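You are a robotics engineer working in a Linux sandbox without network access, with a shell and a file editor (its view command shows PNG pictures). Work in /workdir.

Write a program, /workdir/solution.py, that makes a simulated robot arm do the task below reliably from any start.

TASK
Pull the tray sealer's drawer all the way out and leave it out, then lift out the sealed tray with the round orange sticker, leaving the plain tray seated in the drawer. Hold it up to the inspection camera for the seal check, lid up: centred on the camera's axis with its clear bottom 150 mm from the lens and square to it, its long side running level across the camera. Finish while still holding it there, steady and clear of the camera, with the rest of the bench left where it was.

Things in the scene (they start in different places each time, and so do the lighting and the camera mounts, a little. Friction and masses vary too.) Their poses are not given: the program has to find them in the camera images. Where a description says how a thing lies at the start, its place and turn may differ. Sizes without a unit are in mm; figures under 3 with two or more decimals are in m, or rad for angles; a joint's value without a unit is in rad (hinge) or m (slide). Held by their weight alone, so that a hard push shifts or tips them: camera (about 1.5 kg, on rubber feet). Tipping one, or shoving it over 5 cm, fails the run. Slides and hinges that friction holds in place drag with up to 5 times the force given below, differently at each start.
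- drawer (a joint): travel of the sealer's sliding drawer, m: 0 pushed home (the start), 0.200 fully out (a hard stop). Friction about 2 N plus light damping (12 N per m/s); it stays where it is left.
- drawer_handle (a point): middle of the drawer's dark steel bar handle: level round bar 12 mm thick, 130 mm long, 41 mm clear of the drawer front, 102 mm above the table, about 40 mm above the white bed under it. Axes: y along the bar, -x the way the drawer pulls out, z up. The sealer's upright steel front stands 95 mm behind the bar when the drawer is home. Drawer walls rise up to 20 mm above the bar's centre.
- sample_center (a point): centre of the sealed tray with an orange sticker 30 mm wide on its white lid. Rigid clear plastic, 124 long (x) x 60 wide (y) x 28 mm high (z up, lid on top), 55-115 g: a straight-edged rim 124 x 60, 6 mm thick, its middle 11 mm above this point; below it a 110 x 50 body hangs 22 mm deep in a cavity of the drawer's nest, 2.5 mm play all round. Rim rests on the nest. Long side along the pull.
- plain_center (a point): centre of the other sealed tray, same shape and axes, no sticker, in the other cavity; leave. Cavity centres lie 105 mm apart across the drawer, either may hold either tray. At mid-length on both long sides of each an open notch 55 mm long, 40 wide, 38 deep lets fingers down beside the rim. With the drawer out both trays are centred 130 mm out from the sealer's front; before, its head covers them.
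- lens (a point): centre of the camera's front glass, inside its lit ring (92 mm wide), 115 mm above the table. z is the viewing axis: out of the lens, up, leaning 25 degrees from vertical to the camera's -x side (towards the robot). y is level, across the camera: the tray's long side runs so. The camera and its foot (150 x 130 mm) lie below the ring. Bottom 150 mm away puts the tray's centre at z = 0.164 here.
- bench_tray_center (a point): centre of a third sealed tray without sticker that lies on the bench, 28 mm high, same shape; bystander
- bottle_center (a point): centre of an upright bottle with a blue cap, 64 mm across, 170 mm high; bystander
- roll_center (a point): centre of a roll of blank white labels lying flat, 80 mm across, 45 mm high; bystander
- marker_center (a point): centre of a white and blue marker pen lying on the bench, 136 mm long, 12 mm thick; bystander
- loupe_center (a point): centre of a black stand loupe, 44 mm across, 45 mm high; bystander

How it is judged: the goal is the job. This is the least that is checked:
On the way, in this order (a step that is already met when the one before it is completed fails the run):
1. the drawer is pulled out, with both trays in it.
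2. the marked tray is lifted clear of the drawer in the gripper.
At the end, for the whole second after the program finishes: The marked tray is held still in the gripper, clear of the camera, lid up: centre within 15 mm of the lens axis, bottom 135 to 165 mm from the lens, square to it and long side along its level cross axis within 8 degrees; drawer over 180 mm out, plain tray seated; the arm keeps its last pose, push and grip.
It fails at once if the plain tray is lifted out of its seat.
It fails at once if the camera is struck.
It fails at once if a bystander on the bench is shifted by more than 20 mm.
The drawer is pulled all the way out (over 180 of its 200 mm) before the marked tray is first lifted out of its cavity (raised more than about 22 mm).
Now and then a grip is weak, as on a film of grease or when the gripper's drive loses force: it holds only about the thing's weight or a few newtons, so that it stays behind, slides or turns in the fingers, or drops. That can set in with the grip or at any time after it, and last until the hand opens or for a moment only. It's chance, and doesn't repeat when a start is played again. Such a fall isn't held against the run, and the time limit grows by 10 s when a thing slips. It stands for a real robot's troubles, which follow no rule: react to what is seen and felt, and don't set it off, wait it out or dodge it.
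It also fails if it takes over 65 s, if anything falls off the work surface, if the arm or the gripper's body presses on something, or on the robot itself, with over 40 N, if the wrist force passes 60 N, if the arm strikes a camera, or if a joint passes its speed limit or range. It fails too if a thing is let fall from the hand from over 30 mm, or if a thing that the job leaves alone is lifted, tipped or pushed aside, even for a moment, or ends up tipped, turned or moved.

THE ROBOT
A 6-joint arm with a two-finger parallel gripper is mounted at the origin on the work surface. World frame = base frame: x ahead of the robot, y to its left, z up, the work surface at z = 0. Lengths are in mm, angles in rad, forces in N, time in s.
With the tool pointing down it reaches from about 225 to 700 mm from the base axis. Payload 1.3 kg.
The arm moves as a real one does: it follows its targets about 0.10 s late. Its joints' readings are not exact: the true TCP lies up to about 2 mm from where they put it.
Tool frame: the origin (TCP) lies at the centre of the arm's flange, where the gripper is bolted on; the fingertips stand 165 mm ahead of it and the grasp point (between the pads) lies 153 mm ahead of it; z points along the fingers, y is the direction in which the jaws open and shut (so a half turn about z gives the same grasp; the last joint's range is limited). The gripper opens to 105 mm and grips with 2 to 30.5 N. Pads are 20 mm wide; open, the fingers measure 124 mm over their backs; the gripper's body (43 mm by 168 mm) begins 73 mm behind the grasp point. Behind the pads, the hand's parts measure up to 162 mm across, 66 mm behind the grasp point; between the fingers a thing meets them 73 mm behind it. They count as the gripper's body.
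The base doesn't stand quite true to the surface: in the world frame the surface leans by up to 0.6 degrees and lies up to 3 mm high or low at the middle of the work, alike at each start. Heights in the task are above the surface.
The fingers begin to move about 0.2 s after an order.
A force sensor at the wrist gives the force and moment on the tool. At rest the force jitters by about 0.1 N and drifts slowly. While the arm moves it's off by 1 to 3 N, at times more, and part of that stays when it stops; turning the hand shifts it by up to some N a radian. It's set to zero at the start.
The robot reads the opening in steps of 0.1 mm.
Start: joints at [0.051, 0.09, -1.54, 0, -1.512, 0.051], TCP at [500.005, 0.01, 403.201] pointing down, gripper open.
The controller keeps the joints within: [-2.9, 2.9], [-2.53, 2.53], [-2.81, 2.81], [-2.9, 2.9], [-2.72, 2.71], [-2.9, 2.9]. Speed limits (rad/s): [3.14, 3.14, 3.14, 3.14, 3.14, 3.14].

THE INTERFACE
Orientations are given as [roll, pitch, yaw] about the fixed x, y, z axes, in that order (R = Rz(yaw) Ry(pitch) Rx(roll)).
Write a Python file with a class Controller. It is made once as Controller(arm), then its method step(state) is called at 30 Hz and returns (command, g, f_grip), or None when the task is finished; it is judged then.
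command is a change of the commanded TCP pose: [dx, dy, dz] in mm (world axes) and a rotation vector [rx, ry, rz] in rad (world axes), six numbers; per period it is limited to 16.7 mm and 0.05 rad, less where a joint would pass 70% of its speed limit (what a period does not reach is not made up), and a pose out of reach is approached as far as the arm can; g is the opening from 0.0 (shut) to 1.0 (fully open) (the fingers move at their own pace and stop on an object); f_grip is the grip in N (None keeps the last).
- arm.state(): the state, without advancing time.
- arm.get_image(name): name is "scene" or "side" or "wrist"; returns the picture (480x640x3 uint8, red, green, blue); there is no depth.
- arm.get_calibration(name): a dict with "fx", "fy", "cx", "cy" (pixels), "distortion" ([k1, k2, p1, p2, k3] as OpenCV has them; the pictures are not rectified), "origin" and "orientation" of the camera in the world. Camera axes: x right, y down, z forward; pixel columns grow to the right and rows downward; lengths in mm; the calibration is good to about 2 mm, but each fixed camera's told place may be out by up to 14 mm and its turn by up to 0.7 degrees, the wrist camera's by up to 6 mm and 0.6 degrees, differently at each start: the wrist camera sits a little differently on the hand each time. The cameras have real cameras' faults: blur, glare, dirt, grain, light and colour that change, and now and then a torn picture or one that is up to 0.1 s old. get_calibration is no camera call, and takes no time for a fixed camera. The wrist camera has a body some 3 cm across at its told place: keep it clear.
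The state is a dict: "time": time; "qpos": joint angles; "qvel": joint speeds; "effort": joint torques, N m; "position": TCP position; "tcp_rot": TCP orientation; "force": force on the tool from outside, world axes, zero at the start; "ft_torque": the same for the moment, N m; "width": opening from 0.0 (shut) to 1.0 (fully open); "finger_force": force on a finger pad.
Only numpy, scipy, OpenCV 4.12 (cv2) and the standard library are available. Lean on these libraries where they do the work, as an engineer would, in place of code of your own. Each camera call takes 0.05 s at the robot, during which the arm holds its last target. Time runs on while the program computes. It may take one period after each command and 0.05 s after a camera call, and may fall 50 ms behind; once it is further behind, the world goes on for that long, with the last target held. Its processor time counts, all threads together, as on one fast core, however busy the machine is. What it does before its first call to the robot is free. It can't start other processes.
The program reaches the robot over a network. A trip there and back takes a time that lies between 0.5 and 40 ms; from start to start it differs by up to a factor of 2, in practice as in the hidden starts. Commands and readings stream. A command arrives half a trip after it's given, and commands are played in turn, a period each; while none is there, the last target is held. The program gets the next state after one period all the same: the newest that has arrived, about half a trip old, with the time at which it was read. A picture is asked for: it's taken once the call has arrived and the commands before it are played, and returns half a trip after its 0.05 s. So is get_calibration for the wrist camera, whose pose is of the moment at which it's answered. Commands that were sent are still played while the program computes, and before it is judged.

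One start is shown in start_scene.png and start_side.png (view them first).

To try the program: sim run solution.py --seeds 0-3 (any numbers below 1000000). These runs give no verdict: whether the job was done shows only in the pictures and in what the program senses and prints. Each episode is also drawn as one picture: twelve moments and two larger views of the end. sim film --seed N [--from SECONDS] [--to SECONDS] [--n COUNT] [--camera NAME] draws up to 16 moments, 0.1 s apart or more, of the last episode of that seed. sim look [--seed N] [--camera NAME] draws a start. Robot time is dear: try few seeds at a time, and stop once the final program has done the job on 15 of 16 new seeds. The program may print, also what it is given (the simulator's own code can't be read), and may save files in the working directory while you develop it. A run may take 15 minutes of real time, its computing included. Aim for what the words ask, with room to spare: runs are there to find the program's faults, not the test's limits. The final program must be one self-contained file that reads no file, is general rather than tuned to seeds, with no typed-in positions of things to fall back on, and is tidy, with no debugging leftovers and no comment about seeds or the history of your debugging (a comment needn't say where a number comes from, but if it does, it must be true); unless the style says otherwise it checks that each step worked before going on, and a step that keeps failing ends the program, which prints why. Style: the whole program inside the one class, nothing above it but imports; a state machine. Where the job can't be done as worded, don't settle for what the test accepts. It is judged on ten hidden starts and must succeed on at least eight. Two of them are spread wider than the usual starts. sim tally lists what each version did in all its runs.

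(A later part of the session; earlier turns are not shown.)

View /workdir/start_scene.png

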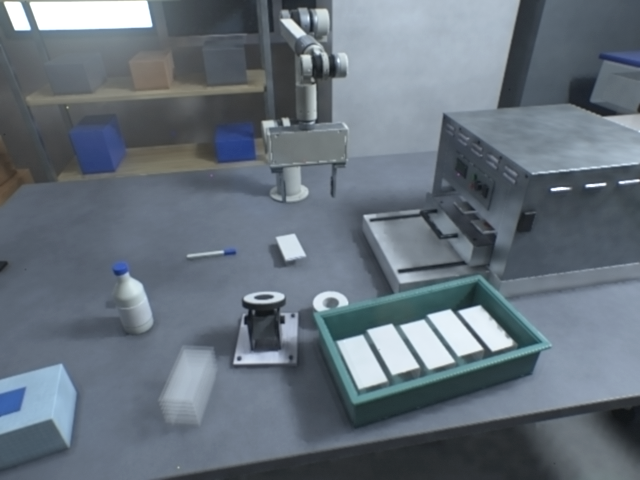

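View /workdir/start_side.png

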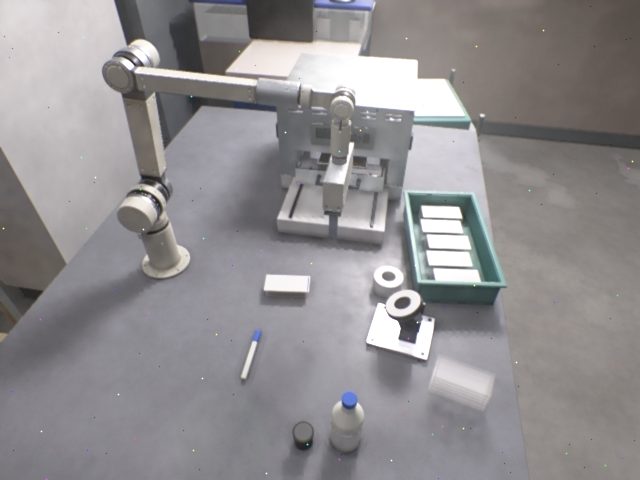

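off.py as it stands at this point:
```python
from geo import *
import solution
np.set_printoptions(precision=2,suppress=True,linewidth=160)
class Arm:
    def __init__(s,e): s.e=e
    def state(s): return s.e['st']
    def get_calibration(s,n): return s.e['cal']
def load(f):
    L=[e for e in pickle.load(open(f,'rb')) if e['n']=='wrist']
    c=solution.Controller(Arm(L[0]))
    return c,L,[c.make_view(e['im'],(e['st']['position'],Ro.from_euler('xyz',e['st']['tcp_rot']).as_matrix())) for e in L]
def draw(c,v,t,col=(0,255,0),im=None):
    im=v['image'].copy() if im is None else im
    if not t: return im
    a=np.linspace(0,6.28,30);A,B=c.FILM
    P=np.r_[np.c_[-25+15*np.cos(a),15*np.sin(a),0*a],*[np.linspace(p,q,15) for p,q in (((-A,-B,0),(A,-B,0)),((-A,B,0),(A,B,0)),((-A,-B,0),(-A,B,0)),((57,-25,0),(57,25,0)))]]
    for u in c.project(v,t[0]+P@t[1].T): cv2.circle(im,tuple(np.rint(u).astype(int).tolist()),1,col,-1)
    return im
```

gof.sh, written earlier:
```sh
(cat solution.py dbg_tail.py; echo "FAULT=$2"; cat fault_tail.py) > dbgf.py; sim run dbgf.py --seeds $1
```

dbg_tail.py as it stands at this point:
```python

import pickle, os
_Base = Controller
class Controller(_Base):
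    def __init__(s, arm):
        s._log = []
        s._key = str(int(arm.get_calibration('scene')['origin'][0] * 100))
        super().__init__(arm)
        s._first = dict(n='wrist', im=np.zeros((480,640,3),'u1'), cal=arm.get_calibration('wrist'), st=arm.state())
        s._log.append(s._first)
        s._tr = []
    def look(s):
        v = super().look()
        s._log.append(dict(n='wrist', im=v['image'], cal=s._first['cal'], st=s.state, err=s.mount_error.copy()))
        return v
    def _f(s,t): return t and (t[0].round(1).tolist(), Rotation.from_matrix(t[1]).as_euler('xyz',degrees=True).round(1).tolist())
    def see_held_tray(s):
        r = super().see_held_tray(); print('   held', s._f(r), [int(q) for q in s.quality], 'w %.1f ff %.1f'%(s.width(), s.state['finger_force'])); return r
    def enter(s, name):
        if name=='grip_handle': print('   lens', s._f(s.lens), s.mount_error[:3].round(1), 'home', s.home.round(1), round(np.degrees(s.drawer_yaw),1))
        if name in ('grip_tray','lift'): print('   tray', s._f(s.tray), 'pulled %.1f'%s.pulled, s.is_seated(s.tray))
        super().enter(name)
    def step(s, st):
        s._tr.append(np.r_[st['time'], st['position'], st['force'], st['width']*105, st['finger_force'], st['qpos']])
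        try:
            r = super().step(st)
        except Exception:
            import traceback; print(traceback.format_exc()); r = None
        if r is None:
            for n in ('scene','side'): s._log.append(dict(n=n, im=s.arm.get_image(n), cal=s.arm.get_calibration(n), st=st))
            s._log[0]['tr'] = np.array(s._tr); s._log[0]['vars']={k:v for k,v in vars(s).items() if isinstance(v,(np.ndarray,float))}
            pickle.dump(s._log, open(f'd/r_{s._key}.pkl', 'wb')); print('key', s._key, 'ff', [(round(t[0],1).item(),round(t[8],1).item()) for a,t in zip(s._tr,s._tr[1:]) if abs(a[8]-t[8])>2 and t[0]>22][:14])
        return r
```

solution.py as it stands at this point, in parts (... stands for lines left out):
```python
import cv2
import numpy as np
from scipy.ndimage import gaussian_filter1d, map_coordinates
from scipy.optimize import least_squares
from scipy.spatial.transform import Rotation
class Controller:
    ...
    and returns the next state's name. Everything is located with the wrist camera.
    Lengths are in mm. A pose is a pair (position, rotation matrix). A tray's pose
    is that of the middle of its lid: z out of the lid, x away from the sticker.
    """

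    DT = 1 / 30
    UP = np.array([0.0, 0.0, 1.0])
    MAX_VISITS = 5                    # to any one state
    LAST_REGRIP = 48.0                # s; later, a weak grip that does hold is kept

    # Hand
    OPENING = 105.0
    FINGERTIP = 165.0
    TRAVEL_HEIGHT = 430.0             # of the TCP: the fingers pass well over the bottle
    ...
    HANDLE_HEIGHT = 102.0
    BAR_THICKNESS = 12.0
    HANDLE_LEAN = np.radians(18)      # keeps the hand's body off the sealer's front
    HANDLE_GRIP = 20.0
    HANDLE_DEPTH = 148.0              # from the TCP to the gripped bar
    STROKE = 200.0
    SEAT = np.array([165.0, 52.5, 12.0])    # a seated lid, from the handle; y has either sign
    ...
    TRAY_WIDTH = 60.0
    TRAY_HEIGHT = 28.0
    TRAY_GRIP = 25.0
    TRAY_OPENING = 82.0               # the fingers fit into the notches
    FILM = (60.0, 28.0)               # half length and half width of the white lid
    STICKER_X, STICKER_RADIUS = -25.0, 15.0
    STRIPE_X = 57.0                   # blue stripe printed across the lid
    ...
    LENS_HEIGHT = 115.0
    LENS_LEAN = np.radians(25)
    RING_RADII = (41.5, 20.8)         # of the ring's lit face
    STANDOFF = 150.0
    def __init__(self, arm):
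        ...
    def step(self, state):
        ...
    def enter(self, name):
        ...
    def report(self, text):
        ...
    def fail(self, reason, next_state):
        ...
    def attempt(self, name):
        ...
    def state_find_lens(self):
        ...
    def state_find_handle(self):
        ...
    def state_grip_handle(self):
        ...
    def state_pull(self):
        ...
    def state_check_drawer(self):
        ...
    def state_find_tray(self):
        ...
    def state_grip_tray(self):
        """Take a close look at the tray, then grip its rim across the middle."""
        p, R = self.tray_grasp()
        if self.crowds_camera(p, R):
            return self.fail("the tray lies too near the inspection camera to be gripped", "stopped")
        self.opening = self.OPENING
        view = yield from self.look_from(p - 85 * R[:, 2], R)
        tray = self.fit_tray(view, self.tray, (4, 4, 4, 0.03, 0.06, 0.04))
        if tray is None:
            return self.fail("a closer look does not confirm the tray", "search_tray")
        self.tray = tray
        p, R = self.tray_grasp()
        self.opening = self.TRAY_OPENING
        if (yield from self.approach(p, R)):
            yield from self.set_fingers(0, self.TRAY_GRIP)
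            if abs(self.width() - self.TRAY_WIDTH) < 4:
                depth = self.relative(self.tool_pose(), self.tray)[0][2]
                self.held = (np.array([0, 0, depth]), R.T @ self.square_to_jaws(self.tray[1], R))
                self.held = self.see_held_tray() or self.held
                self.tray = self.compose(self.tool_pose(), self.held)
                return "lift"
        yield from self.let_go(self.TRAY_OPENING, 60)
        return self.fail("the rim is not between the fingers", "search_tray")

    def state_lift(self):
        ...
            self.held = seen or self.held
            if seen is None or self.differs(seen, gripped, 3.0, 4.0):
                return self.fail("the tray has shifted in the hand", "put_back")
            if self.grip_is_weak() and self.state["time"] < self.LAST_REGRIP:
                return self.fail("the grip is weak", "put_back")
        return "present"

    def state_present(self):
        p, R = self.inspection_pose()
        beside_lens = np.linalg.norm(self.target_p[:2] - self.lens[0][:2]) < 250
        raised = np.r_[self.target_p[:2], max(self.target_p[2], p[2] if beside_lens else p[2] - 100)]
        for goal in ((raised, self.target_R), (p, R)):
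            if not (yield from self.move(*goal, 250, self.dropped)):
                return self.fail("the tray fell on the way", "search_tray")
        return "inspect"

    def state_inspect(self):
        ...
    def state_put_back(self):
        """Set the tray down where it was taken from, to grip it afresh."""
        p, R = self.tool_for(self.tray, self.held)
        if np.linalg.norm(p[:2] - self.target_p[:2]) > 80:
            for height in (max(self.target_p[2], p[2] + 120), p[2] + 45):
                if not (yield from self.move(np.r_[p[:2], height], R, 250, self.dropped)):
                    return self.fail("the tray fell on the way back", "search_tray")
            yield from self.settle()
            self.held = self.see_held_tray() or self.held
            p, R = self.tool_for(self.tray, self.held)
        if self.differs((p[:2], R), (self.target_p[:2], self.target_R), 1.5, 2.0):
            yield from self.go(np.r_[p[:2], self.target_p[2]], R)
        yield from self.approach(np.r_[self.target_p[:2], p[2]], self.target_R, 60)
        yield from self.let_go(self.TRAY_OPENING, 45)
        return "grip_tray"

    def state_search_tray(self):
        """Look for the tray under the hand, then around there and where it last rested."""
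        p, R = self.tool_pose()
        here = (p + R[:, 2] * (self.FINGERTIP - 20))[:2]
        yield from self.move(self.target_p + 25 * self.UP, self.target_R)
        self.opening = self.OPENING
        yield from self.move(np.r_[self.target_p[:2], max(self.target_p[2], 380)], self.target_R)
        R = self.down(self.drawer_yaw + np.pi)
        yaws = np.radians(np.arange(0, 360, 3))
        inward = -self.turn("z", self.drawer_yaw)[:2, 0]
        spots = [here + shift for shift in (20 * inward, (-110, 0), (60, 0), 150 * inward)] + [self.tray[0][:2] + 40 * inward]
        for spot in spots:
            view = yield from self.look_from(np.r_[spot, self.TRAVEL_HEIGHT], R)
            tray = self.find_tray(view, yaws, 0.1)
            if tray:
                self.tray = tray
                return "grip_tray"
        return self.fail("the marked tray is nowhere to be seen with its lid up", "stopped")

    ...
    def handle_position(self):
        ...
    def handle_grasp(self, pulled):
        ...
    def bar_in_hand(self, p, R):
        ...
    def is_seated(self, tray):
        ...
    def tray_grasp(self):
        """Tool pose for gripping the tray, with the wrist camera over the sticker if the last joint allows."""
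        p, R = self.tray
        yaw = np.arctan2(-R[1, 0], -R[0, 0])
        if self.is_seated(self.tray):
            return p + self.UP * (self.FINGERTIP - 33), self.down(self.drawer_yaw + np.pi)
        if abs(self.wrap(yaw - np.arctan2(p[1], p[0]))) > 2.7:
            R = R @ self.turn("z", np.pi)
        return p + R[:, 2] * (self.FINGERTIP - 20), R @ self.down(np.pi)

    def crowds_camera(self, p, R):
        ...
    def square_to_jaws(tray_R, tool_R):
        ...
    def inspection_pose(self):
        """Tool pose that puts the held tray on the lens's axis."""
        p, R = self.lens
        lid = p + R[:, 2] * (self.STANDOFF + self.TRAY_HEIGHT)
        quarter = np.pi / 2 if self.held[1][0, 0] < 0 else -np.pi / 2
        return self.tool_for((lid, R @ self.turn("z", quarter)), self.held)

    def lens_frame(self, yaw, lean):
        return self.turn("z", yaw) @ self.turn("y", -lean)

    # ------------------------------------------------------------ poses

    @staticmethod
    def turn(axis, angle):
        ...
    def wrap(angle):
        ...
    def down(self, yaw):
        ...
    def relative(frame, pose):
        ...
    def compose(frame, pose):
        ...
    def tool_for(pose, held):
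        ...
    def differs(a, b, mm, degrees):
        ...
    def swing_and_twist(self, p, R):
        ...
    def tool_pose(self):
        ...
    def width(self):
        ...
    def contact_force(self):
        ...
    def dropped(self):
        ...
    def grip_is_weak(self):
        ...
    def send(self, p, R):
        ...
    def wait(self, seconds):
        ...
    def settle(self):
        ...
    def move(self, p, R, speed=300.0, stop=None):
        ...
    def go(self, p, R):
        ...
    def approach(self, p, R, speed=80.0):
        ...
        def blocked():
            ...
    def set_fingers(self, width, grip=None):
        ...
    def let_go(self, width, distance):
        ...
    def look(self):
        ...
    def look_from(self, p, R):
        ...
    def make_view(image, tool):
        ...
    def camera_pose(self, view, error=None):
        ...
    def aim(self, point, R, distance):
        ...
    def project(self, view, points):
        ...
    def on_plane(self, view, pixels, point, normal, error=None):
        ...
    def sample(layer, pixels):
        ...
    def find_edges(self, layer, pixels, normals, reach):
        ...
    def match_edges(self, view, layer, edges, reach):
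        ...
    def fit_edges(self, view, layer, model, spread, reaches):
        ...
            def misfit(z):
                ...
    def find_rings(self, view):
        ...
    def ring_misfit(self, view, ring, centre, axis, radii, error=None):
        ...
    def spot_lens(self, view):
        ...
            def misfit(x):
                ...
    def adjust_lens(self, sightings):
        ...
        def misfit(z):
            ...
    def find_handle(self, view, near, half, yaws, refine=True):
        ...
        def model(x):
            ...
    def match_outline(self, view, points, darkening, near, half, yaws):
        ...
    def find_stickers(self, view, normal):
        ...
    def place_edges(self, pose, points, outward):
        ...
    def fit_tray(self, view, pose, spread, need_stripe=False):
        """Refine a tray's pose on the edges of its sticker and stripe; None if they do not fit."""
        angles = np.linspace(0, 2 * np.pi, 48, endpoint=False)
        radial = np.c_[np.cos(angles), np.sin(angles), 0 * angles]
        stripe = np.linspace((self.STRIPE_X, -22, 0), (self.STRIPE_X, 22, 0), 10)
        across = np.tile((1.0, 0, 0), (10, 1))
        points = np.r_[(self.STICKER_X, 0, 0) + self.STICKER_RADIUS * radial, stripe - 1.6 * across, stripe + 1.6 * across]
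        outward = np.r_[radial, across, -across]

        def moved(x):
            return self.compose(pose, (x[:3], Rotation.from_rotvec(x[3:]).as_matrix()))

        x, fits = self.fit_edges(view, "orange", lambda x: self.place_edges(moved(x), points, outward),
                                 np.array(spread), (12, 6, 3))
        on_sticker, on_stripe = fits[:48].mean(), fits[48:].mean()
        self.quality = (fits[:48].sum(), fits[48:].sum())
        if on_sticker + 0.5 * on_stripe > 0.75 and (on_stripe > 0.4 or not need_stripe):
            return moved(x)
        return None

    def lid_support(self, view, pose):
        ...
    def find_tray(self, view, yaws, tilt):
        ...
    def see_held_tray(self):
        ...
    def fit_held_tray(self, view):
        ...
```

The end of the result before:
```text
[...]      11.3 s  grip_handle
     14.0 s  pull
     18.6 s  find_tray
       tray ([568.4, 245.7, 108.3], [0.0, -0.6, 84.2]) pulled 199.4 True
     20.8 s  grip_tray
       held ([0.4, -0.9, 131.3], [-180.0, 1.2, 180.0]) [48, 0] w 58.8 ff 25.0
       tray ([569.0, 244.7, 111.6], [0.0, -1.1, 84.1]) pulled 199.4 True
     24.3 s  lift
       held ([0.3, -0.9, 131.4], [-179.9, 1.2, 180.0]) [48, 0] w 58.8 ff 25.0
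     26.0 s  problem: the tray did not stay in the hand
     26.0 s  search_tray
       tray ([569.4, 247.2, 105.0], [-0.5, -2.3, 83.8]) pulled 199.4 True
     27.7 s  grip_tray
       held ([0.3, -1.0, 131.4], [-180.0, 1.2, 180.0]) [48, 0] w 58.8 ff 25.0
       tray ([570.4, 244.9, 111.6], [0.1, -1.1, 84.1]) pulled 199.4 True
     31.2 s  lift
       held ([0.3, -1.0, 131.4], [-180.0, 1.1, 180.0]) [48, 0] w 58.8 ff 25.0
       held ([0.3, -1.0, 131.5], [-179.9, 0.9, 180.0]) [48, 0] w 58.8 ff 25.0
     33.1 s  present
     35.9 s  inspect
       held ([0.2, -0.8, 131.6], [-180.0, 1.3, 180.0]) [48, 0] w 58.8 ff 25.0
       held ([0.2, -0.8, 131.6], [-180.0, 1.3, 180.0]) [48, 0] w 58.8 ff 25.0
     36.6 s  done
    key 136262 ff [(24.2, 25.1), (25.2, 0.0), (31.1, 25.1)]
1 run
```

```bash
cd /workdir; python3 - <<'E'
s=open('solution.py').read()
a="        tray = self.fit_tray(view, self.tray, (4, 4, 4, 0.03, 0.06, 0.04))\n"
assert a in s
s=s.replace(a,"""        tray = (self.fit_tray(view, self.tray, (5, 5, 10, 0.03, 0.06, 0.04))
                or self.find_tray(view, self.ANY_YAW, 0.1))
""")
s=s.replace("""        yaws = np.radians(np.arange(0, 360, 3))
""","").replace("self.find_tray(view, yaws, 0.1)","self.find_tray(view, self.ANY_YAW, 0.1)")
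s=s.replace("    MAX_VISITS = 5 ","    ANY_YAW = np.radians(np.arange(0, 360, 3))\n    MAX_VISITS = 5 ")
open('solution.py','w').write(s)
E
F="grep -v -e drawn -e printed -e find_ -e lens -e handle -e held"
sh gof.sh 24 "('blind',0.0,66,0.25)" | $F; sh gof.sh 25-27 "('present',1.45,80,0.35)" | $F
```

```text
seed 24: ran (48.63 s, 0.25 s of it while the program computed)
  peaks (forces smoothed over 0.04 s; joint_speed as a share of its limit): {'wrist_N': 15.05, 'joint_speed': 0.54}
     13.9 s  pull
       tray ([453.9, 270.1, 108.1], [-0.0, -0.3, 90.2]) pulled 199.9 True
     20.9 s  grip_tray
       tray ([453.8, 269.5, 110.7], [0.0, -0.1, 90.0]) pulled 199.9 True
     24.4 s  lift
     26.2 s  present
     29.2 s  inspect
     32.2 s  problem: the tray does not stay put in the hand
     32.2 s  put_back
       tray ([453.8, 269.5, 110.7], [0.0, -0.1, 90.0]) pulled 199.9 True
     38.5 s  grip_tray
       tray ([454.4, 269.2, 110.6], [-0.0, -0.0, 90.0]) pulled 199.9 True
     41.7 s  lift
     43.5 s  present
     46.5 s  inspect
     47.1 s  done
    key 137446 ff [(24.3, 25.1), (37.7, 0.0), (41.6, 25.1)]
1 run
seed 25: ran (37.6 s, 0.27 s of it while the program computed)
  peaks (forces smoothed over 0.04 s; joint_speed as a share of its limit): {'wrist_N': 15.54, 'joint_speed': 0.54}
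     13.8 s  pull
       tray ([378.8, 221.8, 107.9], [-0.0, -0.2, 88.9]) pulled 200.0 True
     20.7 s  grip_tray
       tray ([379.3, 221.5, 111.3], [-0.0, -0.6, 88.1]) pulled 200.0 True
     24.1 s  lift
     25.9 s  present
     28.2 s  problem: the tray fell on the way
     28.2 s  search_tray
     36.1 s  problem: the marked tray is nowhere to be seen with its lid up
     36.1 s  stopped
    key 136523 ff [(24.0, 25.0), (27.6, 0.0)]
seed 26: ran (37.76 s, 0.19 s of it while the program computed)
  peaks (forces smoothed over 0.04 s; joint_speed as a share of its limit): {'wrist_N': 15.97, 'joint_speed': 0.55}
     13.9 s  pull
       tray ([527.4, 304.7, 109.3], [0.0, -0.4, 92.4]) pulled 199.5 True
     20.8 s  grip_tray
       tray ([526.8, 304.0, 111.9], [0.0, -1.6, 92.4]) pulled 199.5 True
     24.3 s  lift
     26.1 s  present
     28.4 s  problem: the tray fell on the way
     28.4 s  search_tray
     36.3 s  problem: the marked tray is nowhere to be seen with its lid up
     36.3 s  stopped
    key 137134 ff [(24.2, 25.0), (24.4, 4.7), (24.7, 25.0), (27.8, 0.0)]
seed 27: ran (43.71 s, 0.12 s of it while the program computed)
  peaks (forces smoothed over 0.04 s; joint_speed as a share of its limit): {'wrist_N': 16.75, 'joint_speed': 0.5}
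     13.8 s  pull
       tray ([568.6, 323.5, 108.1], [0.0, -0.3, 86.9]) pulled 200.0 True
     20.8 s  grip_tray
       tray ([568.2, 323.3, 111.2], [-0.0, -0.7, 87.4]) pulled 200.0 True
     24.4 s  lift
     26.2 s  present
     28.4 s  problem: the tray fell on the way
     28.4 s  search_tray
       tray ([467.4, -69.4, 17.4], [2.9, -4.4, -126.4]) pulled 200.0 False
     29.8 s  grip_tray
       tray ([469.4, -72.2, 23.9], [1.5, -0.3, -125.8]) pulled 200.0 False
     35.6 s  lift
     37.4 s  present
     41.5 s  inspect
     42.2 s  done
    key 138235 ff [(24.2, 25.1), (27.9, 0.0), (35.5, 25.0)]
3 run
```

```bash
cd /workdir; python3 - <<'E'
from off import *
ims=[]
for k in (136523,137134):
    L=pickle.load(open(f'd/r_{k}.pkl','rb')); ims+=[e['im'] for e in [L[-7],L[-4],L[-2]]]
mont(ims,'m.png')
E
sim film --seed 25 --from 27.4 --to 28.5 --n 12 --camera scene
```

View /workdir/m.png

View /workdir/pics/part_1_25.png

```text
picture: /workdir/pics/part_1_25.png
```

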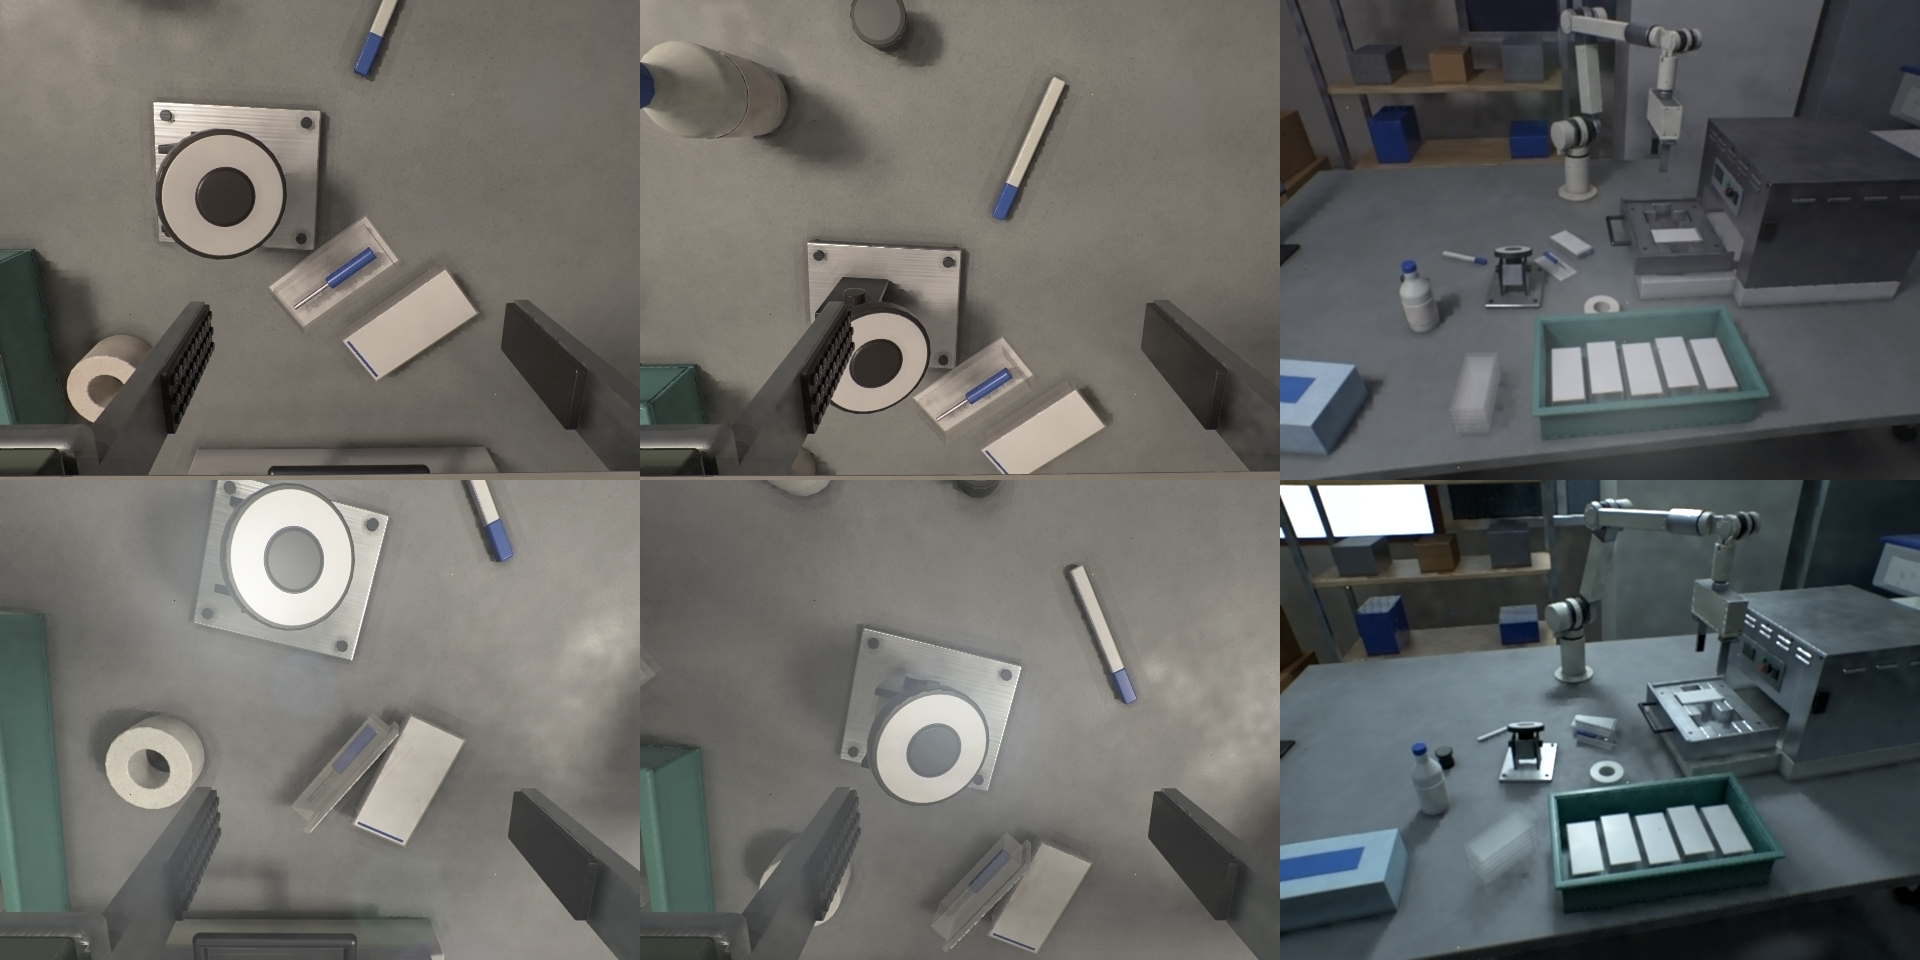

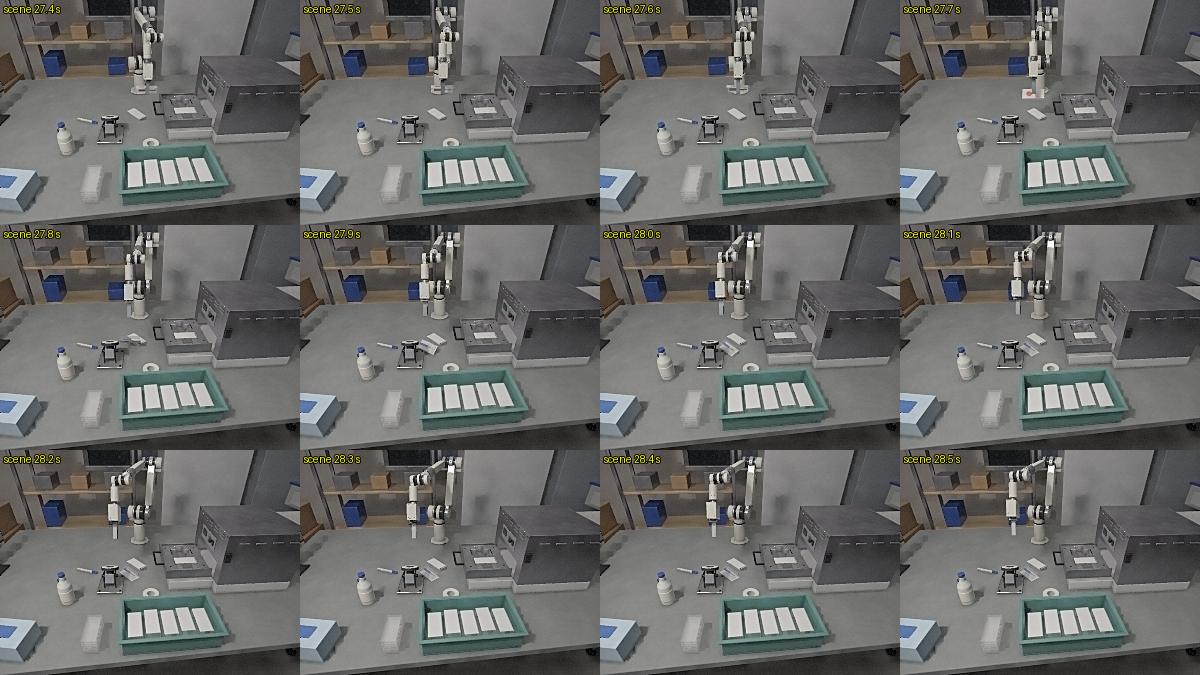

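```bash
cd /workdir; python3 - <<'E'
s=open('solution.py').read()
def rep(a,b):
    global s
    assert s.count(a)==1,a
    s=s.replace(a,b)
rep('''    def state_present(self):
        p, R = self.inspection_pose()
''','''    def state_present(self):
        """Carry the tray level, so that it would land lid up if it fell, and tilt it only over the lens."""
        p, R = self.inspection_pose()
''')
rep("for goal in ((raised, self.target_R), (p, R)):","for goal in ((raised, self.target_R), self.levelled(p, R), (p, R)):")
rep("if not (yield from self.move(*goal, 250, self.dropped)):","if not (yield from self.move(*goal, stop=self.dropped)):")
rep('''            for height in (max(self.target_p[2], p[2] + 120), p[2] + 45):
                if not (yield from self.move(np.r_[p[:2], height], R, 250, self.dropped)):
''','''            over = np.r_[p[:2], max(p[2] + 80, 350)]
            for goal in (self.levelled(self.target_p, self.target_R), (over, R), (p + 45 * self.UP, R)):
                if not (yield from self.move(*goal, stop=self.dropped)):
''')
rep('''    def lens_frame(''','''    def levelled(self, p, R):
        """Tool pose that keeps the held tray where this one has it, but level."""
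        lid, tray_R = self.compose((p, R), self.held)
        return self.tool_for((lid, self.turn("z", np.arctan2(tray_R[1, 0], tray_R[0, 0]))), self.held)

    def lens_frame(''')
rep("        self.quality = (fits[:48].sum(), fits[48:].sum())\n","")
open('solution.py','w').write(s)
s=open('dbg_tail.py').read().replace("[int(q) for q in s.quality], ","")
open('dbg_tail.py','w').write(s)
E
F="grep -v -e drawn -e printed -e find_ -e lens -e handle -e held"
sh gof.sh 25-26 "('present',1.3,80,0.35)" | $F;  sh gof.sh 28 "('present',1.0,80,0.35)" | $F
```

```text
seed 25: ran (30.3 s, 0.16 s of it while the program computed)
  peaks (forces smoothed over 0.04 s; joint_speed as a share of its limit): {'wrist_N': 15.53, 'joint_speed': 0.54}
     13.7 s  pull
       tray ([378.8, 221.8, 108.0], [-0.0, -0.2, 88.9]) pulled 200.0 True
     20.5 s  grip_tray
       tray ([379.3, 221.5, 111.2], [-0.0, -0.6, 88.1]) pulled 200.0 True
     24.0 s  lift
     25.8 s  present
     27.9 s  problem: the tray fell on the way
     27.9 s  search_tray
       tray ([412.5, -128.8, 14.8], [2.3, -5.3, 80.7]) pulled 200.0 False
     28.8 s  grip_tray
     28.8 s  problem: the tray lies too near the inspection camera to be gripped
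     28.8 s  stopped
    key 136523 ff [(23.9, 25.0), (27.4, 0.0)]
seed 26: ran (39.92 s, 0.09 s of it while the program computed)
  peaks (forces smoothed over 0.04 s; joint_speed as a share of its limit): {'wrist_N': 15.92, 'joint_speed': 0.55}
     13.8 s  pull
       tray ([527.4, 304.7, 109.3], [0.0, -0.4, 92.4]) pulled 199.5 True
     20.7 s  grip_tray
       tray ([526.8, 304.0, 111.9], [0.0, -1.5, 92.4]) pulled 199.5 True
     24.3 s  lift
     26.1 s  present
     28.1 s  problem: the tray fell on the way
     28.1 s  search_tray
       tray ([451.5, -17.8, 13.3], [1.2, -3.3, 74.7]) pulled 199.5 False
     29.4 s  grip_tray
       tray ([449.3, -22.4, 25.1], [0.9, -1.2, 74.7]) pulled 199.5 False
     33.2 s  lift
     35.0 s  present
     37.5 s  inspect
     38.4 s  done
    key 137134 ff [(24.1, 25.0), (27.6, 0.0), (33.0, 25.0)]
2 run
seed 28: ran (39.39 s, 0.17 s of it while the program computed)
  peaks (forces smoothed over 0.04 s; joint_speed as a share of its limit): {'wrist_N': 12.74, 'joint_speed': 0.54}
     14.1 s  pull
       tray ([494.4, 276.2, 109.4], [0.0, -0.1, 83.8]) pulled 200.0 True
     20.8 s  grip_tray
       tray ([494.6, 275.9, 111.9], [-0.0, -0.3, 83.4]) pulled 200.0 True
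     24.4 s  lift
     26.2 s  present
     28.0 s  problem: the tray fell on the way
     28.0 s  search_tray
       tray ([500.2, 19.2, 19.1], [-0.6, 6.0, 90.9]) pulled 200.0 False
     29.0 s  grip_tray
       tray ([498.9, 15.1, 32.7], [-0.5, 7.4, 91.2]) pulled 200.0 False
     32.8 s  lift
     34.5 s  present
     37.0 s  inspect
     37.9 s  done
    key 135820 ff [(24.2, 25.0), (27.4, 0.0), (32.6, 25.0)]
1 run
```

```bash
cd /workdir; python3 - <<'E'
s=open('solution.py').read()
def rep(a,b):
    global s
    assert s.count(a)==1,a
    s=s.replace(a,b)
rep('''        return p + R[:, 2] * (self.FINGERTIP - 20), R @ self.down(np.pi)
''','''        grasps = [(p + R @ (along, 0, self.FINGERTIP - 20), R @ self.down(np.pi)) for along in (0, -18, 18, -36, 36)]
        return next((grasp for grasp in grasps if not self.crowds_camera(*grasp)), grasps[0])
''')
rep('''        """Tool pose for gripping the tray, with the wrist camera over the sticker if the last joint allows."""
''','''        """Tool pose for gripping the tray, with the wrist camera over the sticker if the last joint allows.

        The grip is across the middle, unless a fallen tray lies so near the inspection camera that it cannot be.
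        """
''')
rep('''                depth = self.relative(self.tool_pose(), self.tray)[0][2]
                self.held = (np.array([0, 0, depth]), R.T @ self.square_to_jaws(self.tray[1], R))
''','''                centred = self.relative(self.tool_pose(), self.tray)[0] * (1, 0, 1)
                self.held = (centred, R.T @ self.square_to_jaws(self.tray[1], R))
''')
rep('''        p, R = self.tray_grasp()
        if self.crowds_camera(p, R):
            return self.fail("the tray lies too near the inspection camera to be gripped", "stopped")
        self.opening = self.OPENING
''','''        p, R = self.tray_grasp()
        self.opening = self.OPENING
''')
rep('''        p, R = self.tray_grasp()
        self.opening = self.TRAY_OPENING
''','''        p, R = self.tray_grasp()
        if self.crowds_camera(p, R):
            return self.fail("the tray lies too near the inspection camera to be gripped", "stopped")
        self.opening = self.TRAY_OPENING
''')
rep("view = yield from self.look_from(p - 85 * R[:, 2], R)","view = yield from self.look_from(p - (85 if self.is_seated(self.tray) else 130) * R[:, 2], R)")
rep('"""Take a close look at the tray, then grip its rim across the middle."""','"""Take a close look at the tray, then grip it across the rim."""')
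open('solution.py','w').write(s)
E
F="grep -v -e drawn -e printed -e find_ -e handle"
sh gof.sh 25 "('present',1.3,80,0.35)" | $F; sed -n 1,440p solution.py
```

```text
seed 25: ran (61.51 s, 0.15 s of it while the program computed)
  peaks (forces smoothed over 0.04 s; joint_speed as a share of its limit): {'wrist_N': 15.55, 'joint_speed': 0.54}
       lens ([509.0, -193.7, 112.2], [0.0, -25.0, -4.4]) [1.  3.3 2.5] home [433.3 255.4  98.1] 88.1
     13.7 s  pull
       tray ([378.8, 221.8, 108.0], [-0.0, -0.2, 88.8]) pulled 200.0 True
     20.5 s  grip_tray
       held ([0.1, -0.1, 131.6], [-180.0, 0.8, 180.0]) w 58.8 ff 25.0
       tray ([379.3, 221.5, 111.3], [0.0, -0.6, 88.1]) pulled 200.0 True
     24.0 s  lift
       held ([0.1, -0.1, 131.6], [-180.0, 0.7, 180.0]) w 58.8 ff 25.0
       held ([0.1, -0.1, 131.6], [-180.0, 0.7, 180.0]) w 58.8 ff 25.0
     25.8 s  present
     27.9 s  problem: the tray fell on the way
     27.9 s  search_tray
       tray ([421.8, -132.5, 18.2], [-16.2, -3.0, 83.0]) pulled 200.0 False
     28.8 s  grip_tray
     33.2 s  problem: the rim is not between the fingers
     33.2 s  search_tray
       tray ([420.4, -134.7, 19.1], [14.4, -7.5, 88.6]) pulled 200.0 False
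     35.3 s  grip_tray
     40.6 s  problem: the rim is not between the fingers
     40.6 s  search_tray
       tray ([420.6, -134.7, 19.4], [13.9, -7.1, 88.4]) pulled 200.0 False
     42.7 s  grip_tray
     48.1 s  problem: the rim is not between the fingers
     48.1 s  search_tray
       tray ([420.7, -134.7, 19.3], [13.2, -7.2, 88.3]) pulled 200.0 False
     50.1 s  grip_tray
       held ([17.9, 1.1, 145.6], [-179.9, 1.7, -179.8]) w 59.7 ff 24.9
       tray ([420.4, -135.1, 29.7], [-15.3, 0.9, 84.1]) pulled 200.0 False
     55.3 s  lift
       held ([17.9, 1.0, 145.7], [-179.9, 1.9, -179.7]) w 59.7 ff 24.9
       held ([17.9, 1.0, 145.6], [-179.8, 1.8, -179.7]) w 59.7 ff 24.9
     57.1 s  present
     59.4 s  inspect
       held ([17.9, 1.0, 145.6], [-179.8, 1.8, -179.6]) w 59.7 ff 24.9
       held ([17.9, 1.0, 145.6], [-179.8, 1.8, -179.6]) w 59.7 ff 24.9
     60.0 s  done
    key 136523 ff [(23.9, 25.0), (27.3, 0.0), (32.6, 3.9), (32.6, 6.2), (32.7, 2.7), (32.8, 0.0), (40.1, 0.7), (47.6, 0.8), (55.0, 0.0), (55.1, 24.9)]
1 run
import cv2
import numpy as np
from scipy.ndimage import gaussian_filter1d, map_coordinates
from scipy.optimize import least_squares
from scipy.spatial.transform import Rotation


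class Controller:
    """Opens the sealer's drawer and holds the marked tray up to the inspection camera.

    A state machine: each state is a generator that yields one command per period
    and returns the next state's name. Everything is located with the wrist camera.
    Lengths are in mm. A pose is a pair (position, rotation matrix). A tray's pose
    is that of the middle of its lid: z out of the lid, x away from the sticker.
    """

    DT = 1 / 30
    UP = np.array([0.0, 0.0, 1.0])
    ANY_YAW = np.radians(np.arange(0, 360, 3))
    MAX_VISITS = 5                    # to any one state
    LAST_REGRIP = 48.0                # s; later, a weak grip that does hold is kept

    # Hand
    OPENING = 105.0
    FINGERTIP = 165.0
    TRAVEL_HEIGHT = 430.0             # of the TCP: the fingers pass well over the bottle

    # Sealer
    HANDLE_HEIGHT = 102.0
    BAR_THICKNESS = 12.0
    HANDLE_LEAN = np.radians(18)      # keeps the hand's body off the sealer's front
    HANDLE_GRIP = 20.0
    HANDLE_DEPTH = 148.0              # from the TCP to the gripped bar
    STROKE = 200.0
    SEAT = np.array([165.0, 52.5, 12.0])    # a seated lid, from the handle; y has either sign

    # Tray
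    TRAY_WIDTH = 60.0
    TRAY_HEIGHT = 28.0
    TRAY_GRIP = 25.0
    TRAY_OPENING = 82.0               # the fingers fit into the notches
    FILM = (60.0, 28.0)               # half length and half width of the white lid
    STICKER_X, STICKER_RADIUS = -25.0, 15.0
    STRIPE_X = 57.0                   # blue stripe printed across the lid

    # Inspection camera
    LENS_HEIGHT = 115.0
    LENS_LEAN = np.radians(25)
    RING_RADII = (41.5, 20.8)         # of the ring's lit face
    STANDOFF = 150.0

    def __init__(self, arm):
        cv2.setNumThreads(1)
        self.arm = arm
        self.state = arm.state()
        self.target_p, self.target_R = self.tool_pose()
        self.opening, self.grip = self.OPENING, self.HANDLE_GRIP

        cal = arm.get_calibration("wrist")
        self.K = np.array([[cal["fx"], 0, cal["cx"]], [0, cal["fy"], cal["cy"]], [0, 0, 1]])
        self.distortion = np.asarray(cal["distortion"], float)
        camera = (np.asarray(cal["origin"]), Rotation.from_euler("xyz", cal["orientation"]).as_matrix())
        self.mount = self.relative(self.tool_pose(), camera)
        self.mount_error = np.zeros(6)

        self.lens = None              # pose of the lens
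        self.home = None              # middle of the handle with the drawer home
        self.drawer_yaw = None        # direction in which the drawer is pushed home
        self.pulled = 0.0             # how far out the drawer is
        self.tray = None              # pose of the marked tray where it last rested
        self.held = None              # pose of the marked tray in the tool frame
        self.rest_force = np.zeros(3)

        self.visits = {}
        self.activity = None
        self.enter("find_lens")

    # ------------------------------------------------------------ state machine

    def step(self, state):
        self.state = state
        while self.activity is not None:
            try:
                return next(self.activity)
            except StopIteration as end:
                self.enter(end.value)
        return None

    def enter(self, name):
        self.visits[name] = self.visits.get(name, 0) + 1
        if self.visits[name] > self.MAX_VISITS:
            name = self.fail(f"{name} was tried {self.MAX_VISITS} times", "stopped")
        self.report(name)
        self.activity = None if name in ("done", "stopped") else getattr(self, "state_" + name)()

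    def report(self, text):
        print(f"{self.state['time']:5.1f} s  {text}")

    def fail(self, reason, next_state):
        self.report(f"problem: {reason}")
        return next_state

    def attempt(self, name):
        """Number of earlier visits to a state."""
        return self.visits[name] - 1

    def state_find_lens(self):
        """Find the lit ring, then view it from several sides, which also calibrates the wrist camera."""
        for x, y in ((545, -250), (430, -310), (590, -120), (420, -130), (520, -390)):
            view = yield from self.look_from(np.array([x, y, 480.0]), self.down(0))
            seen = self.spot_lens(view)
            if seen:
                break
        else:
            return self.fail("the inspection camera is not in sight", "stopped")
        sightings = [(view, seen)]
        centre = seen[1]
        facing = self.turn("z", np.arctan2(centre[1], centre[0]))
        for twist, pitch, roll in ((1.0, -0.2, 0.3), (-0.3, -0.05, -0.3), (-1.4, -0.35, 0.0)):
            R = facing @ self.turn("y", pitch) @ self.turn("x", roll) @ self.down(twist)
            view = yield from self.look_from(self.aim(centre, R, 285), R)
            seen = self.spot_lens(view) or self.spot_lens(self.look())
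            if seen and np.linalg.norm(seen[1] - centre) < 30:
                sightings.append((view, seen))
        if len(sightings) < 3 or not self.adjust_lens(sightings):
            return self.fail("the views of the lit ring do not agree", "find_lens")
        return "find_handle"

    def state_find_handle(self):
        x, y = ((450, 100), (380, 70), (520, 70), (450, 20), (450, 130))[self.attempt("find_handle")]
        R = self.turn("x", 0.42) @ self.down(0)
        view = yield from self.look_from(np.array([x, y, 450.0]), R)
        middle = self.on_plane(view, [self.K[:2, 2]], self.HANDLE_HEIGHT * self.UP, self.UP)[0]
        found = self.find_handle(view, middle, 200, np.radians(np.arange(45, 136, 3)), refine=False)
        if not found:
            return self.fail("the handle is not in sight", "find_handle")
        rough, self.drawer_yaw = found
        R = self.handle_grasp(self.pulled)
        view = yield from self.look_from(self.aim(rough, R, 260), R)
        found = self.find_handle(view, rough, 30, self.drawer_yaw + np.radians(np.arange(-6, 7, 1.5)))
        if not found or np.linalg.norm(found[0] - rough) > 20:
            return self.fail("a closer look does not confirm the handle", "find_handle")
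        self.home, self.drawer_yaw = found
        return "grip_handle"

    def state_grip_handle(self):
        R = self.handle_grasp(self.pulled)
        grasp = self.handle_position() - R[:, 2] * self.HANDLE_DEPTH
        self.opening = 42.0
        yield from self.go(grasp - 45 * R[:, 2], R)
        yield from self.set_fingers(self.opening)
        if (yield from self.approach(grasp, R)):
            yield from self.set_fingers(0, self.HANDLE_GRIP)
            if abs(self.width() - self.BAR_THICKNESS) < 3:
                return "pull"
        yield from self.let_go(42.0, 55)
        return self.fail("the bar is not between the fingers", "check_drawer")

    def state_pull(self):
        """Draw the handle to the hard stop, yielding to sideways force."""
        axes = self.turn("z", self.drawer_yaw)
        start, pulled_before = self.bar_in_hand(*self.tool_pose()), self.pulled
        bar = self.bar_in_hand(self.target_p, self.target_R)
        commanded, speed, drag = self.pulled, 0.0, []
        problem = "no hard stop was felt"
        while commanded < self.STROKE + 18:
            force = self.contact_force() @ axes
            gap = self.width() - self.BAR_THICKNESS
            if gap > -4:
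                moved = (start - self.bar_in_hand(*self.tool_pose())) @ axes[:, 0]
                self.pulled = pulled_before + moved - max(gap, 0) / 2
            if abs(gap) > 4:
                problem = "the bar slipped in the fingers"
                break
            if self.pulled > self.STROKE - 8 and force[0] > (np.median(drag[-20:]) if drag else 10) + 6:
                problem = None
                break
            if np.linalg.norm(force) > 30:
                problem = "the drawer is stuck"
                break
            if self.pulled < self.STROKE - 4:
                drag.append(force[0])
            speed = min(speed + 9, 105, max(18, 4.5 * (self.STROKE - 6 - commanded)))
            commanded += speed * self.DT
            give = 0.02 * (force[1:] - np.clip(force[1:], -3, 3))
            bar = bar + axes @ np.r_[-speed * self.DT, give]
            R = self.handle_grasp(commanded)
            yield self.send(bar - R[:, 2] * self.HANDLE_DEPTH, R)
        yield from self.move(*self.tool_pose())                 # takes the strain off
        self.pulled = float(np.clip(self.pulled, 0, self.STROKE))
        yield from self.let_go(42.0, 55)
        return self.fail(problem, "check_drawer") if problem else "find_tray"

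    def state_check_drawer(self):
        """After a failed grip or pull: see where the handle is before taking it again."""
        R = self.handle_grasp(self.pulled)
        self.opening = self.OPENING
        view = yield from self.look_from(self.aim(self.handle_position(), R, 260), R)
        found = self.find_handle(view, self.handle_position(), 80, [self.drawer_yaw])
        if found:
            offset = (self.home - found[0]) @ self.turn("z", self.drawer_yaw)
            if abs(offset[1]) < 6 and abs(offset[2]) < 6:
                self.pulled = float(np.clip(offset[0], 0, self.STROKE))
        return "grip_handle"

    def state_find_tray(self):
        """Look into the open drawer; where the trays lie also shows how far out it is."""
        axes = self.turn("z", self.drawer_yaw)
        middle = self.handle_position() + axes @ (self.SEAT * (1, 0, 1))
        R = self.down(self.drawer_yaw + np.pi)
        self.opening = self.OPENING
        yaws = self.drawer_yaw + np.array([0, np.pi])
        for shift in ((10, 15, 290), (-25, -25, 270), (-25, 55, 270)):
            view = yield from self.look_from(middle + axes @ shift, R)
            tray = self.find_tray(view, yaws, 0.005)
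            if tray:
                break
        else:
            return self.fail("no marked tray is seen in the drawer", "check_drawer")
        offset = (tray[0] - self.home) @ axes
        self.pulled = min(self.SEAT[0] - offset[0], self.STROKE)
        if self.pulled < self.STROKE - 9:
            return self.fail(f"the drawer is only {self.pulled:.0f} mm out", "grip_handle")
        self.tray = tray
        return "grip_tray"

    def state_grip_tray(self):
        """Take a close look at the tray, then grip it across the rim."""
        p, R = self.tray_grasp()
        self.opening = self.OPENING
        view = yield from self.look_from(p - (85 if self.is_seated(self.tray) else 130) * R[:, 2], R)
        tray = (self.fit_tray(view, self.tray, (5, 5, 10, 0.03, 0.06, 0.04))
                or self.find_tray(view, self.ANY_YAW, 0.1))
        if tray is None:
            return self.fail("a closer look does not confirm the tray", "search_tray")
        self.tray = tray
        p, R = self.tray_grasp()
        if self.crowds_camera(p, R):
            return self.fail("the tray lies too near the inspection camera to be gripped", "stopped")
        self.opening = self.TRAY_OPENING
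        if (yield from self.approach(p, R)):
            yield from self.set_fingers(0, self.TRAY_GRIP)
            if abs(self.width() - self.TRAY_WIDTH) < 4:
                centred = self.relative(self.tool_pose(), self.tray)[0] * (1, 0, 1)
                self.held = (centred, R.T @ self.square_to_jaws(self.tray[1], R))
                self.held = self.see_held_tray() or self.held
                self.tray = self.compose(self.tool_pose(), self.held)
                return "lift"
        yield from self.let_go(self.TRAY_OPENING, 60)
        return self.fail("the rim is not between the fingers", "search_tray")

    def state_lift(self):
        """Raise the tray straight up in two stages, checking after each that it keeps its place in the hand."""
        gripped = self.held
        for rise in (14, 50):
            yield from self.move(self.target_p + rise * self.UP, self.target_R, 100, self.dropped)
            yield from self.settle()
            if self.dropped():
                return self.fail("the tray did not stay in the hand", "search_tray")
            seen = self.see_held_tray()
            self.held = seen or self.held
            if seen is None or self.differs(seen, gripped, 3.0, 4.0):
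                return self.fail("the tray has shifted in the hand", "put_back")
            if self.grip_is_weak() and self.state["time"] < self.LAST_REGRIP:
                return self.fail("the grip is weak", "put_back")
        return "present"

    def state_present(self):
        """Carry the tray level, so that it would land lid up if it fell, and tilt it only over the lens."""
        p, R = self.inspection_pose()
        beside_lens = np.linalg.norm(self.target_p[:2] - self.lens[0][:2]) < 250
        raised = np.r_[self.target_p[:2], max(self.target_p[2], p[2] if beside_lens else p[2] - 100)]
        for goal in ((raised, self.target_R), self.levelled(p, R), (p, R)):
            if not (yield from self.move(*goal, stop=self.dropped)):
                return self.fail("the tray fell on the way", "search_tray")
        return "inspect"

    def state_inspect(self):
        """Trim the pose until the tray is seen to stay on the lens's axis."""
        steady, shifts, reference = 0, 0, self.held
        for _ in range(10):
            yield from self.settle()
            if self.dropped():
                return self.fail("the tray fell at the camera", "search_tray")
            seen = self.see_held_tray()
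            if seen is None:
                steady = 0
                continue
            self.held = seen
            if self.differs(seen, reference, 1.0, 1.2):
                steady, shifts, reference = 0, shifts + 1, seen
            else:
                steady += 1
            if shifts > 3 or seen[0][2] > self.FINGERTIP - 6 or abs(seen[1][0, 2]) > 0.55:
                break
            (p, R), (now_p, now_R) = self.inspection_pose(), self.tool_pose()
            if self.differs((p, R), (now_p, now_R), 2.5, 1.5):
                yield from self.move(self.target_p + p - now_p, R @ now_R.T @ self.target_R, 100, self.dropped)
            elif steady >= 2:
                return "done"
        return self.fail("the tray does not stay put in the hand", "put_back")

    def state_put_back(self):
        """Set the tray down where it was taken from, to grip it afresh."""
        p, R = self.tool_for(self.tray, self.held)
        if np.linalg.norm(p[:2] - self.target_p[:2]) > 80:
            over = np.r_[p[:2], max(p[2] + 80, 350)]
            for goal in (self.levelled(self.target_p, self.target_R), (over, R), (p + 45 * self.UP, R)):
                if not (yield from self.move(*goal, stop=self.dropped)):
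                    return self.fail("the tray fell on the way back", "search_tray")
            yield from self.settle()
            self.held = self.see_held_tray() or self.held
            p, R = self.tool_for(self.tray, self.held)
        if self.differs((p[:2], R), (self.target_p[:2], self.target_R), 1.5, 2.0):
            yield from self.go(np.r_[p[:2], self.target_p[2]], R)
        yield from self.approach(np.r_[self.target_p[:2], p[2]], self.target_R, 60)
        yield from self.let_go(self.TRAY_OPENING, 45)
        return "grip_tray"

    def state_search_tray(self):
        """Look for the tray under the hand, then around there and where it last rested."""
        p, R = self.tool_pose()
        here = (p + R[:, 2] * (self.FINGERTIP - 20))[:2]
        yield from self.move(self.target_p + 25 * self.UP, self.target_R)
        self.opening = self.OPENING
        yield from self.move(np.r_[self.target_p[:2], max(self.target_p[2], 380)], self.target_R)
        R = self.down(self.drawer_yaw + np.pi)
        inward = -self.turn("z", self.drawer_yaw)[:2, 0]
        spots = [here + shift for shift in (20 * inward, (-110, 0), (60, 0), 150 * inward)] + [self.tray[0][:2] + 40 * inward]
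        for spot in spots:
            view = yield from self.look_from(np.r_[spot, self.TRAVEL_HEIGHT], R)
            tray = self.find_tray(view, self.ANY_YAW, 0.1)
            if tray:
                self.tray = tray
                return "grip_tray"
        return self.fail("the marked tray is nowhere to be seen with its lid up", "stopped")

    # ------------------------------------------------------------ task geometry

    def handle_position(self):
        return self.home - self.pulled * self.turn("z", self.drawer_yaw)[:, 0]

    def handle_grasp(self, pulled):
        """Tool orientation at the handle: leaning away from the sealer at first, upright over the bench."""
        lean = self.HANDLE_LEAN * np.clip(1.25 - 1.5 * pulled / self.STROKE, 0, 1)
        return self.turn("z", self.drawer_yaw) @ self.turn("y", -lean) @ self.down(-np.pi / 2)

    def bar_in_hand(self, p, R):
        return p + R[:, 2] * self.HANDLE_DEPTH

    def is_seated(self, tray):
        offset = (tray[0] - self.handle_position()) @ self.turn("z", self.drawer_yaw)
        offset[1] = abs(offset[1])
        return np.abs(offset - self.SEAT).max() < 7 and tray[1][2, 2] > 0.99

    def tray_grasp(self):
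        """Tool pose for gripping the tray, with the wrist camera over the sticker if the last joint allows.

        The grip is across the middle, unless a fallen tray lies so near the inspection camera that it cannot be.
        """
        p, R = self.tray
        yaw = np.arctan2(-R[1, 0], -R[0, 0])
        if self.is_seated(self.tray):
            return p + self.UP * (self.FINGERTIP - 33), self.down(self.drawer_yaw + np.pi)
        if abs(self.wrap(yaw - np.arctan2(p[1], p[0]))) > 2.7:
            R = R @ self.turn("z", np.pi)
        grasps = [(p + R @ (along, 0, self.FINGERTIP - 20), R @ self.down(np.pi)) for along in (0, -18, 18, -36, 36)]
        return next((grasp for grasp in grasps if not self.crowds_camera(*grasp)), grasps[0])

    def crowds_camera(self, p, R):
        """Whether the hand's body or fingers, at this pose, would come close to the inspection camera."""
        body = [(x, y, 87) for x in (-22, 22) for y in np.linspace(-84, 84, 9)]
        hand = p + np.array(body + [(0, y, self.FINGERTIP) for y in (-51, 51)]) @ R.T - self.lens[0]
        return bool(np.any((np.linalg.norm(hand[:, :2], axis=1) < 56) & (hand[:, 2] < 30)))

    @staticmethod
    def square_to_jaws(tray_R, tool_R):
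        """The tray's orientation once the pads have lined its long sides up with them."""
        across = tool_R[:, 1] * np.sign(tool_R[:, 1] @ tray_R[:, 1])
        return Rotation.align_vectors([across], [tray_R[:, 1]])[0].as_matrix() @ tray_R

    def inspection_pose(self):
        """Tool pose that puts the held tray on the lens's axis."""
        p, R = self.lens
        lid = p + R[:, 2] * (self.STANDOFF + self.TRAY_HEIGHT)
        quarter = np.pi / 2 if self.held[1][0, 0] < 0 else -np.pi / 2
        return self.tool_for((lid, R @ self.turn("z", quarter)), self.held)

    def levelled(self, p, R):
        """Tool pose that keeps the held tray where this one has it, but level."""
        lid, tray_R = self.compose((p, R), self.held)
        return self.tool_for((lid, self.turn("z", np.arctan2(tray_R[1, 0], tray_R[0, 0]))), self.held)

    def lens_frame(self, yaw, lean):
        return self.turn("z", yaw) @ self.turn("y", -lean)

    # ------------------------------------------------------------ poses

    @staticmethod
    def turn(axis, angle):
        return Rotation.from_euler(axis, angle).as_matrix()

    @staticmethod
    def wrap(angle):
        return (angle + np.pi) % (2 * np.pi) - np.pi

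    def down(self, yaw):
        return self.turn("z", yaw) @ self.turn("x", np.pi)

    @staticmethod
    def relative(frame, pose):
        return frame[1].T @ (pose[0] - frame[0]), frame[1].T @ pose[1]

    @staticmethod
    def compose(frame, pose):
        return frame[0] + frame[1] @ pose[0], frame[1] @ pose[1]

    @staticmethod
    def tool_for(pose, held):
        """Tool pose that gives a held thing the wanted pose."""
        R = pose[1] @ held[1].T
        return pose[0] - R @ held[0], R

    @staticmethod
    def differs(a, b, mm, degrees):
        return (np.linalg.norm(a[0] - b[0]) > mm
                or Rotation.from_matrix(a[1].T @ b[1]).magnitude() > np.radians(degrees))

    def swing_and_twist(self, p, R):
        """Split a tool orientation into a lean from straight down and a yaw that the last joint can reach."""
        swing = Rotation.align_vectors([R[:, 2]], [-self.UP])[0]
        x = swing.inv().apply(R[:, 0])
        bearing = np.arctan2(p[1], p[0])
        return np.r_[swing.as_rotvec(), bearing + self.wrap(np.arctan2(x[1], x[0]) - bearing)]

    # ------------------------------------------------------------ sensing and motion

    def tool_pose(self):
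        return np.array(self.state["position"], float), Rotation.from_euler("xyz", self.state["tcp_rot"]).as_matrix()
```

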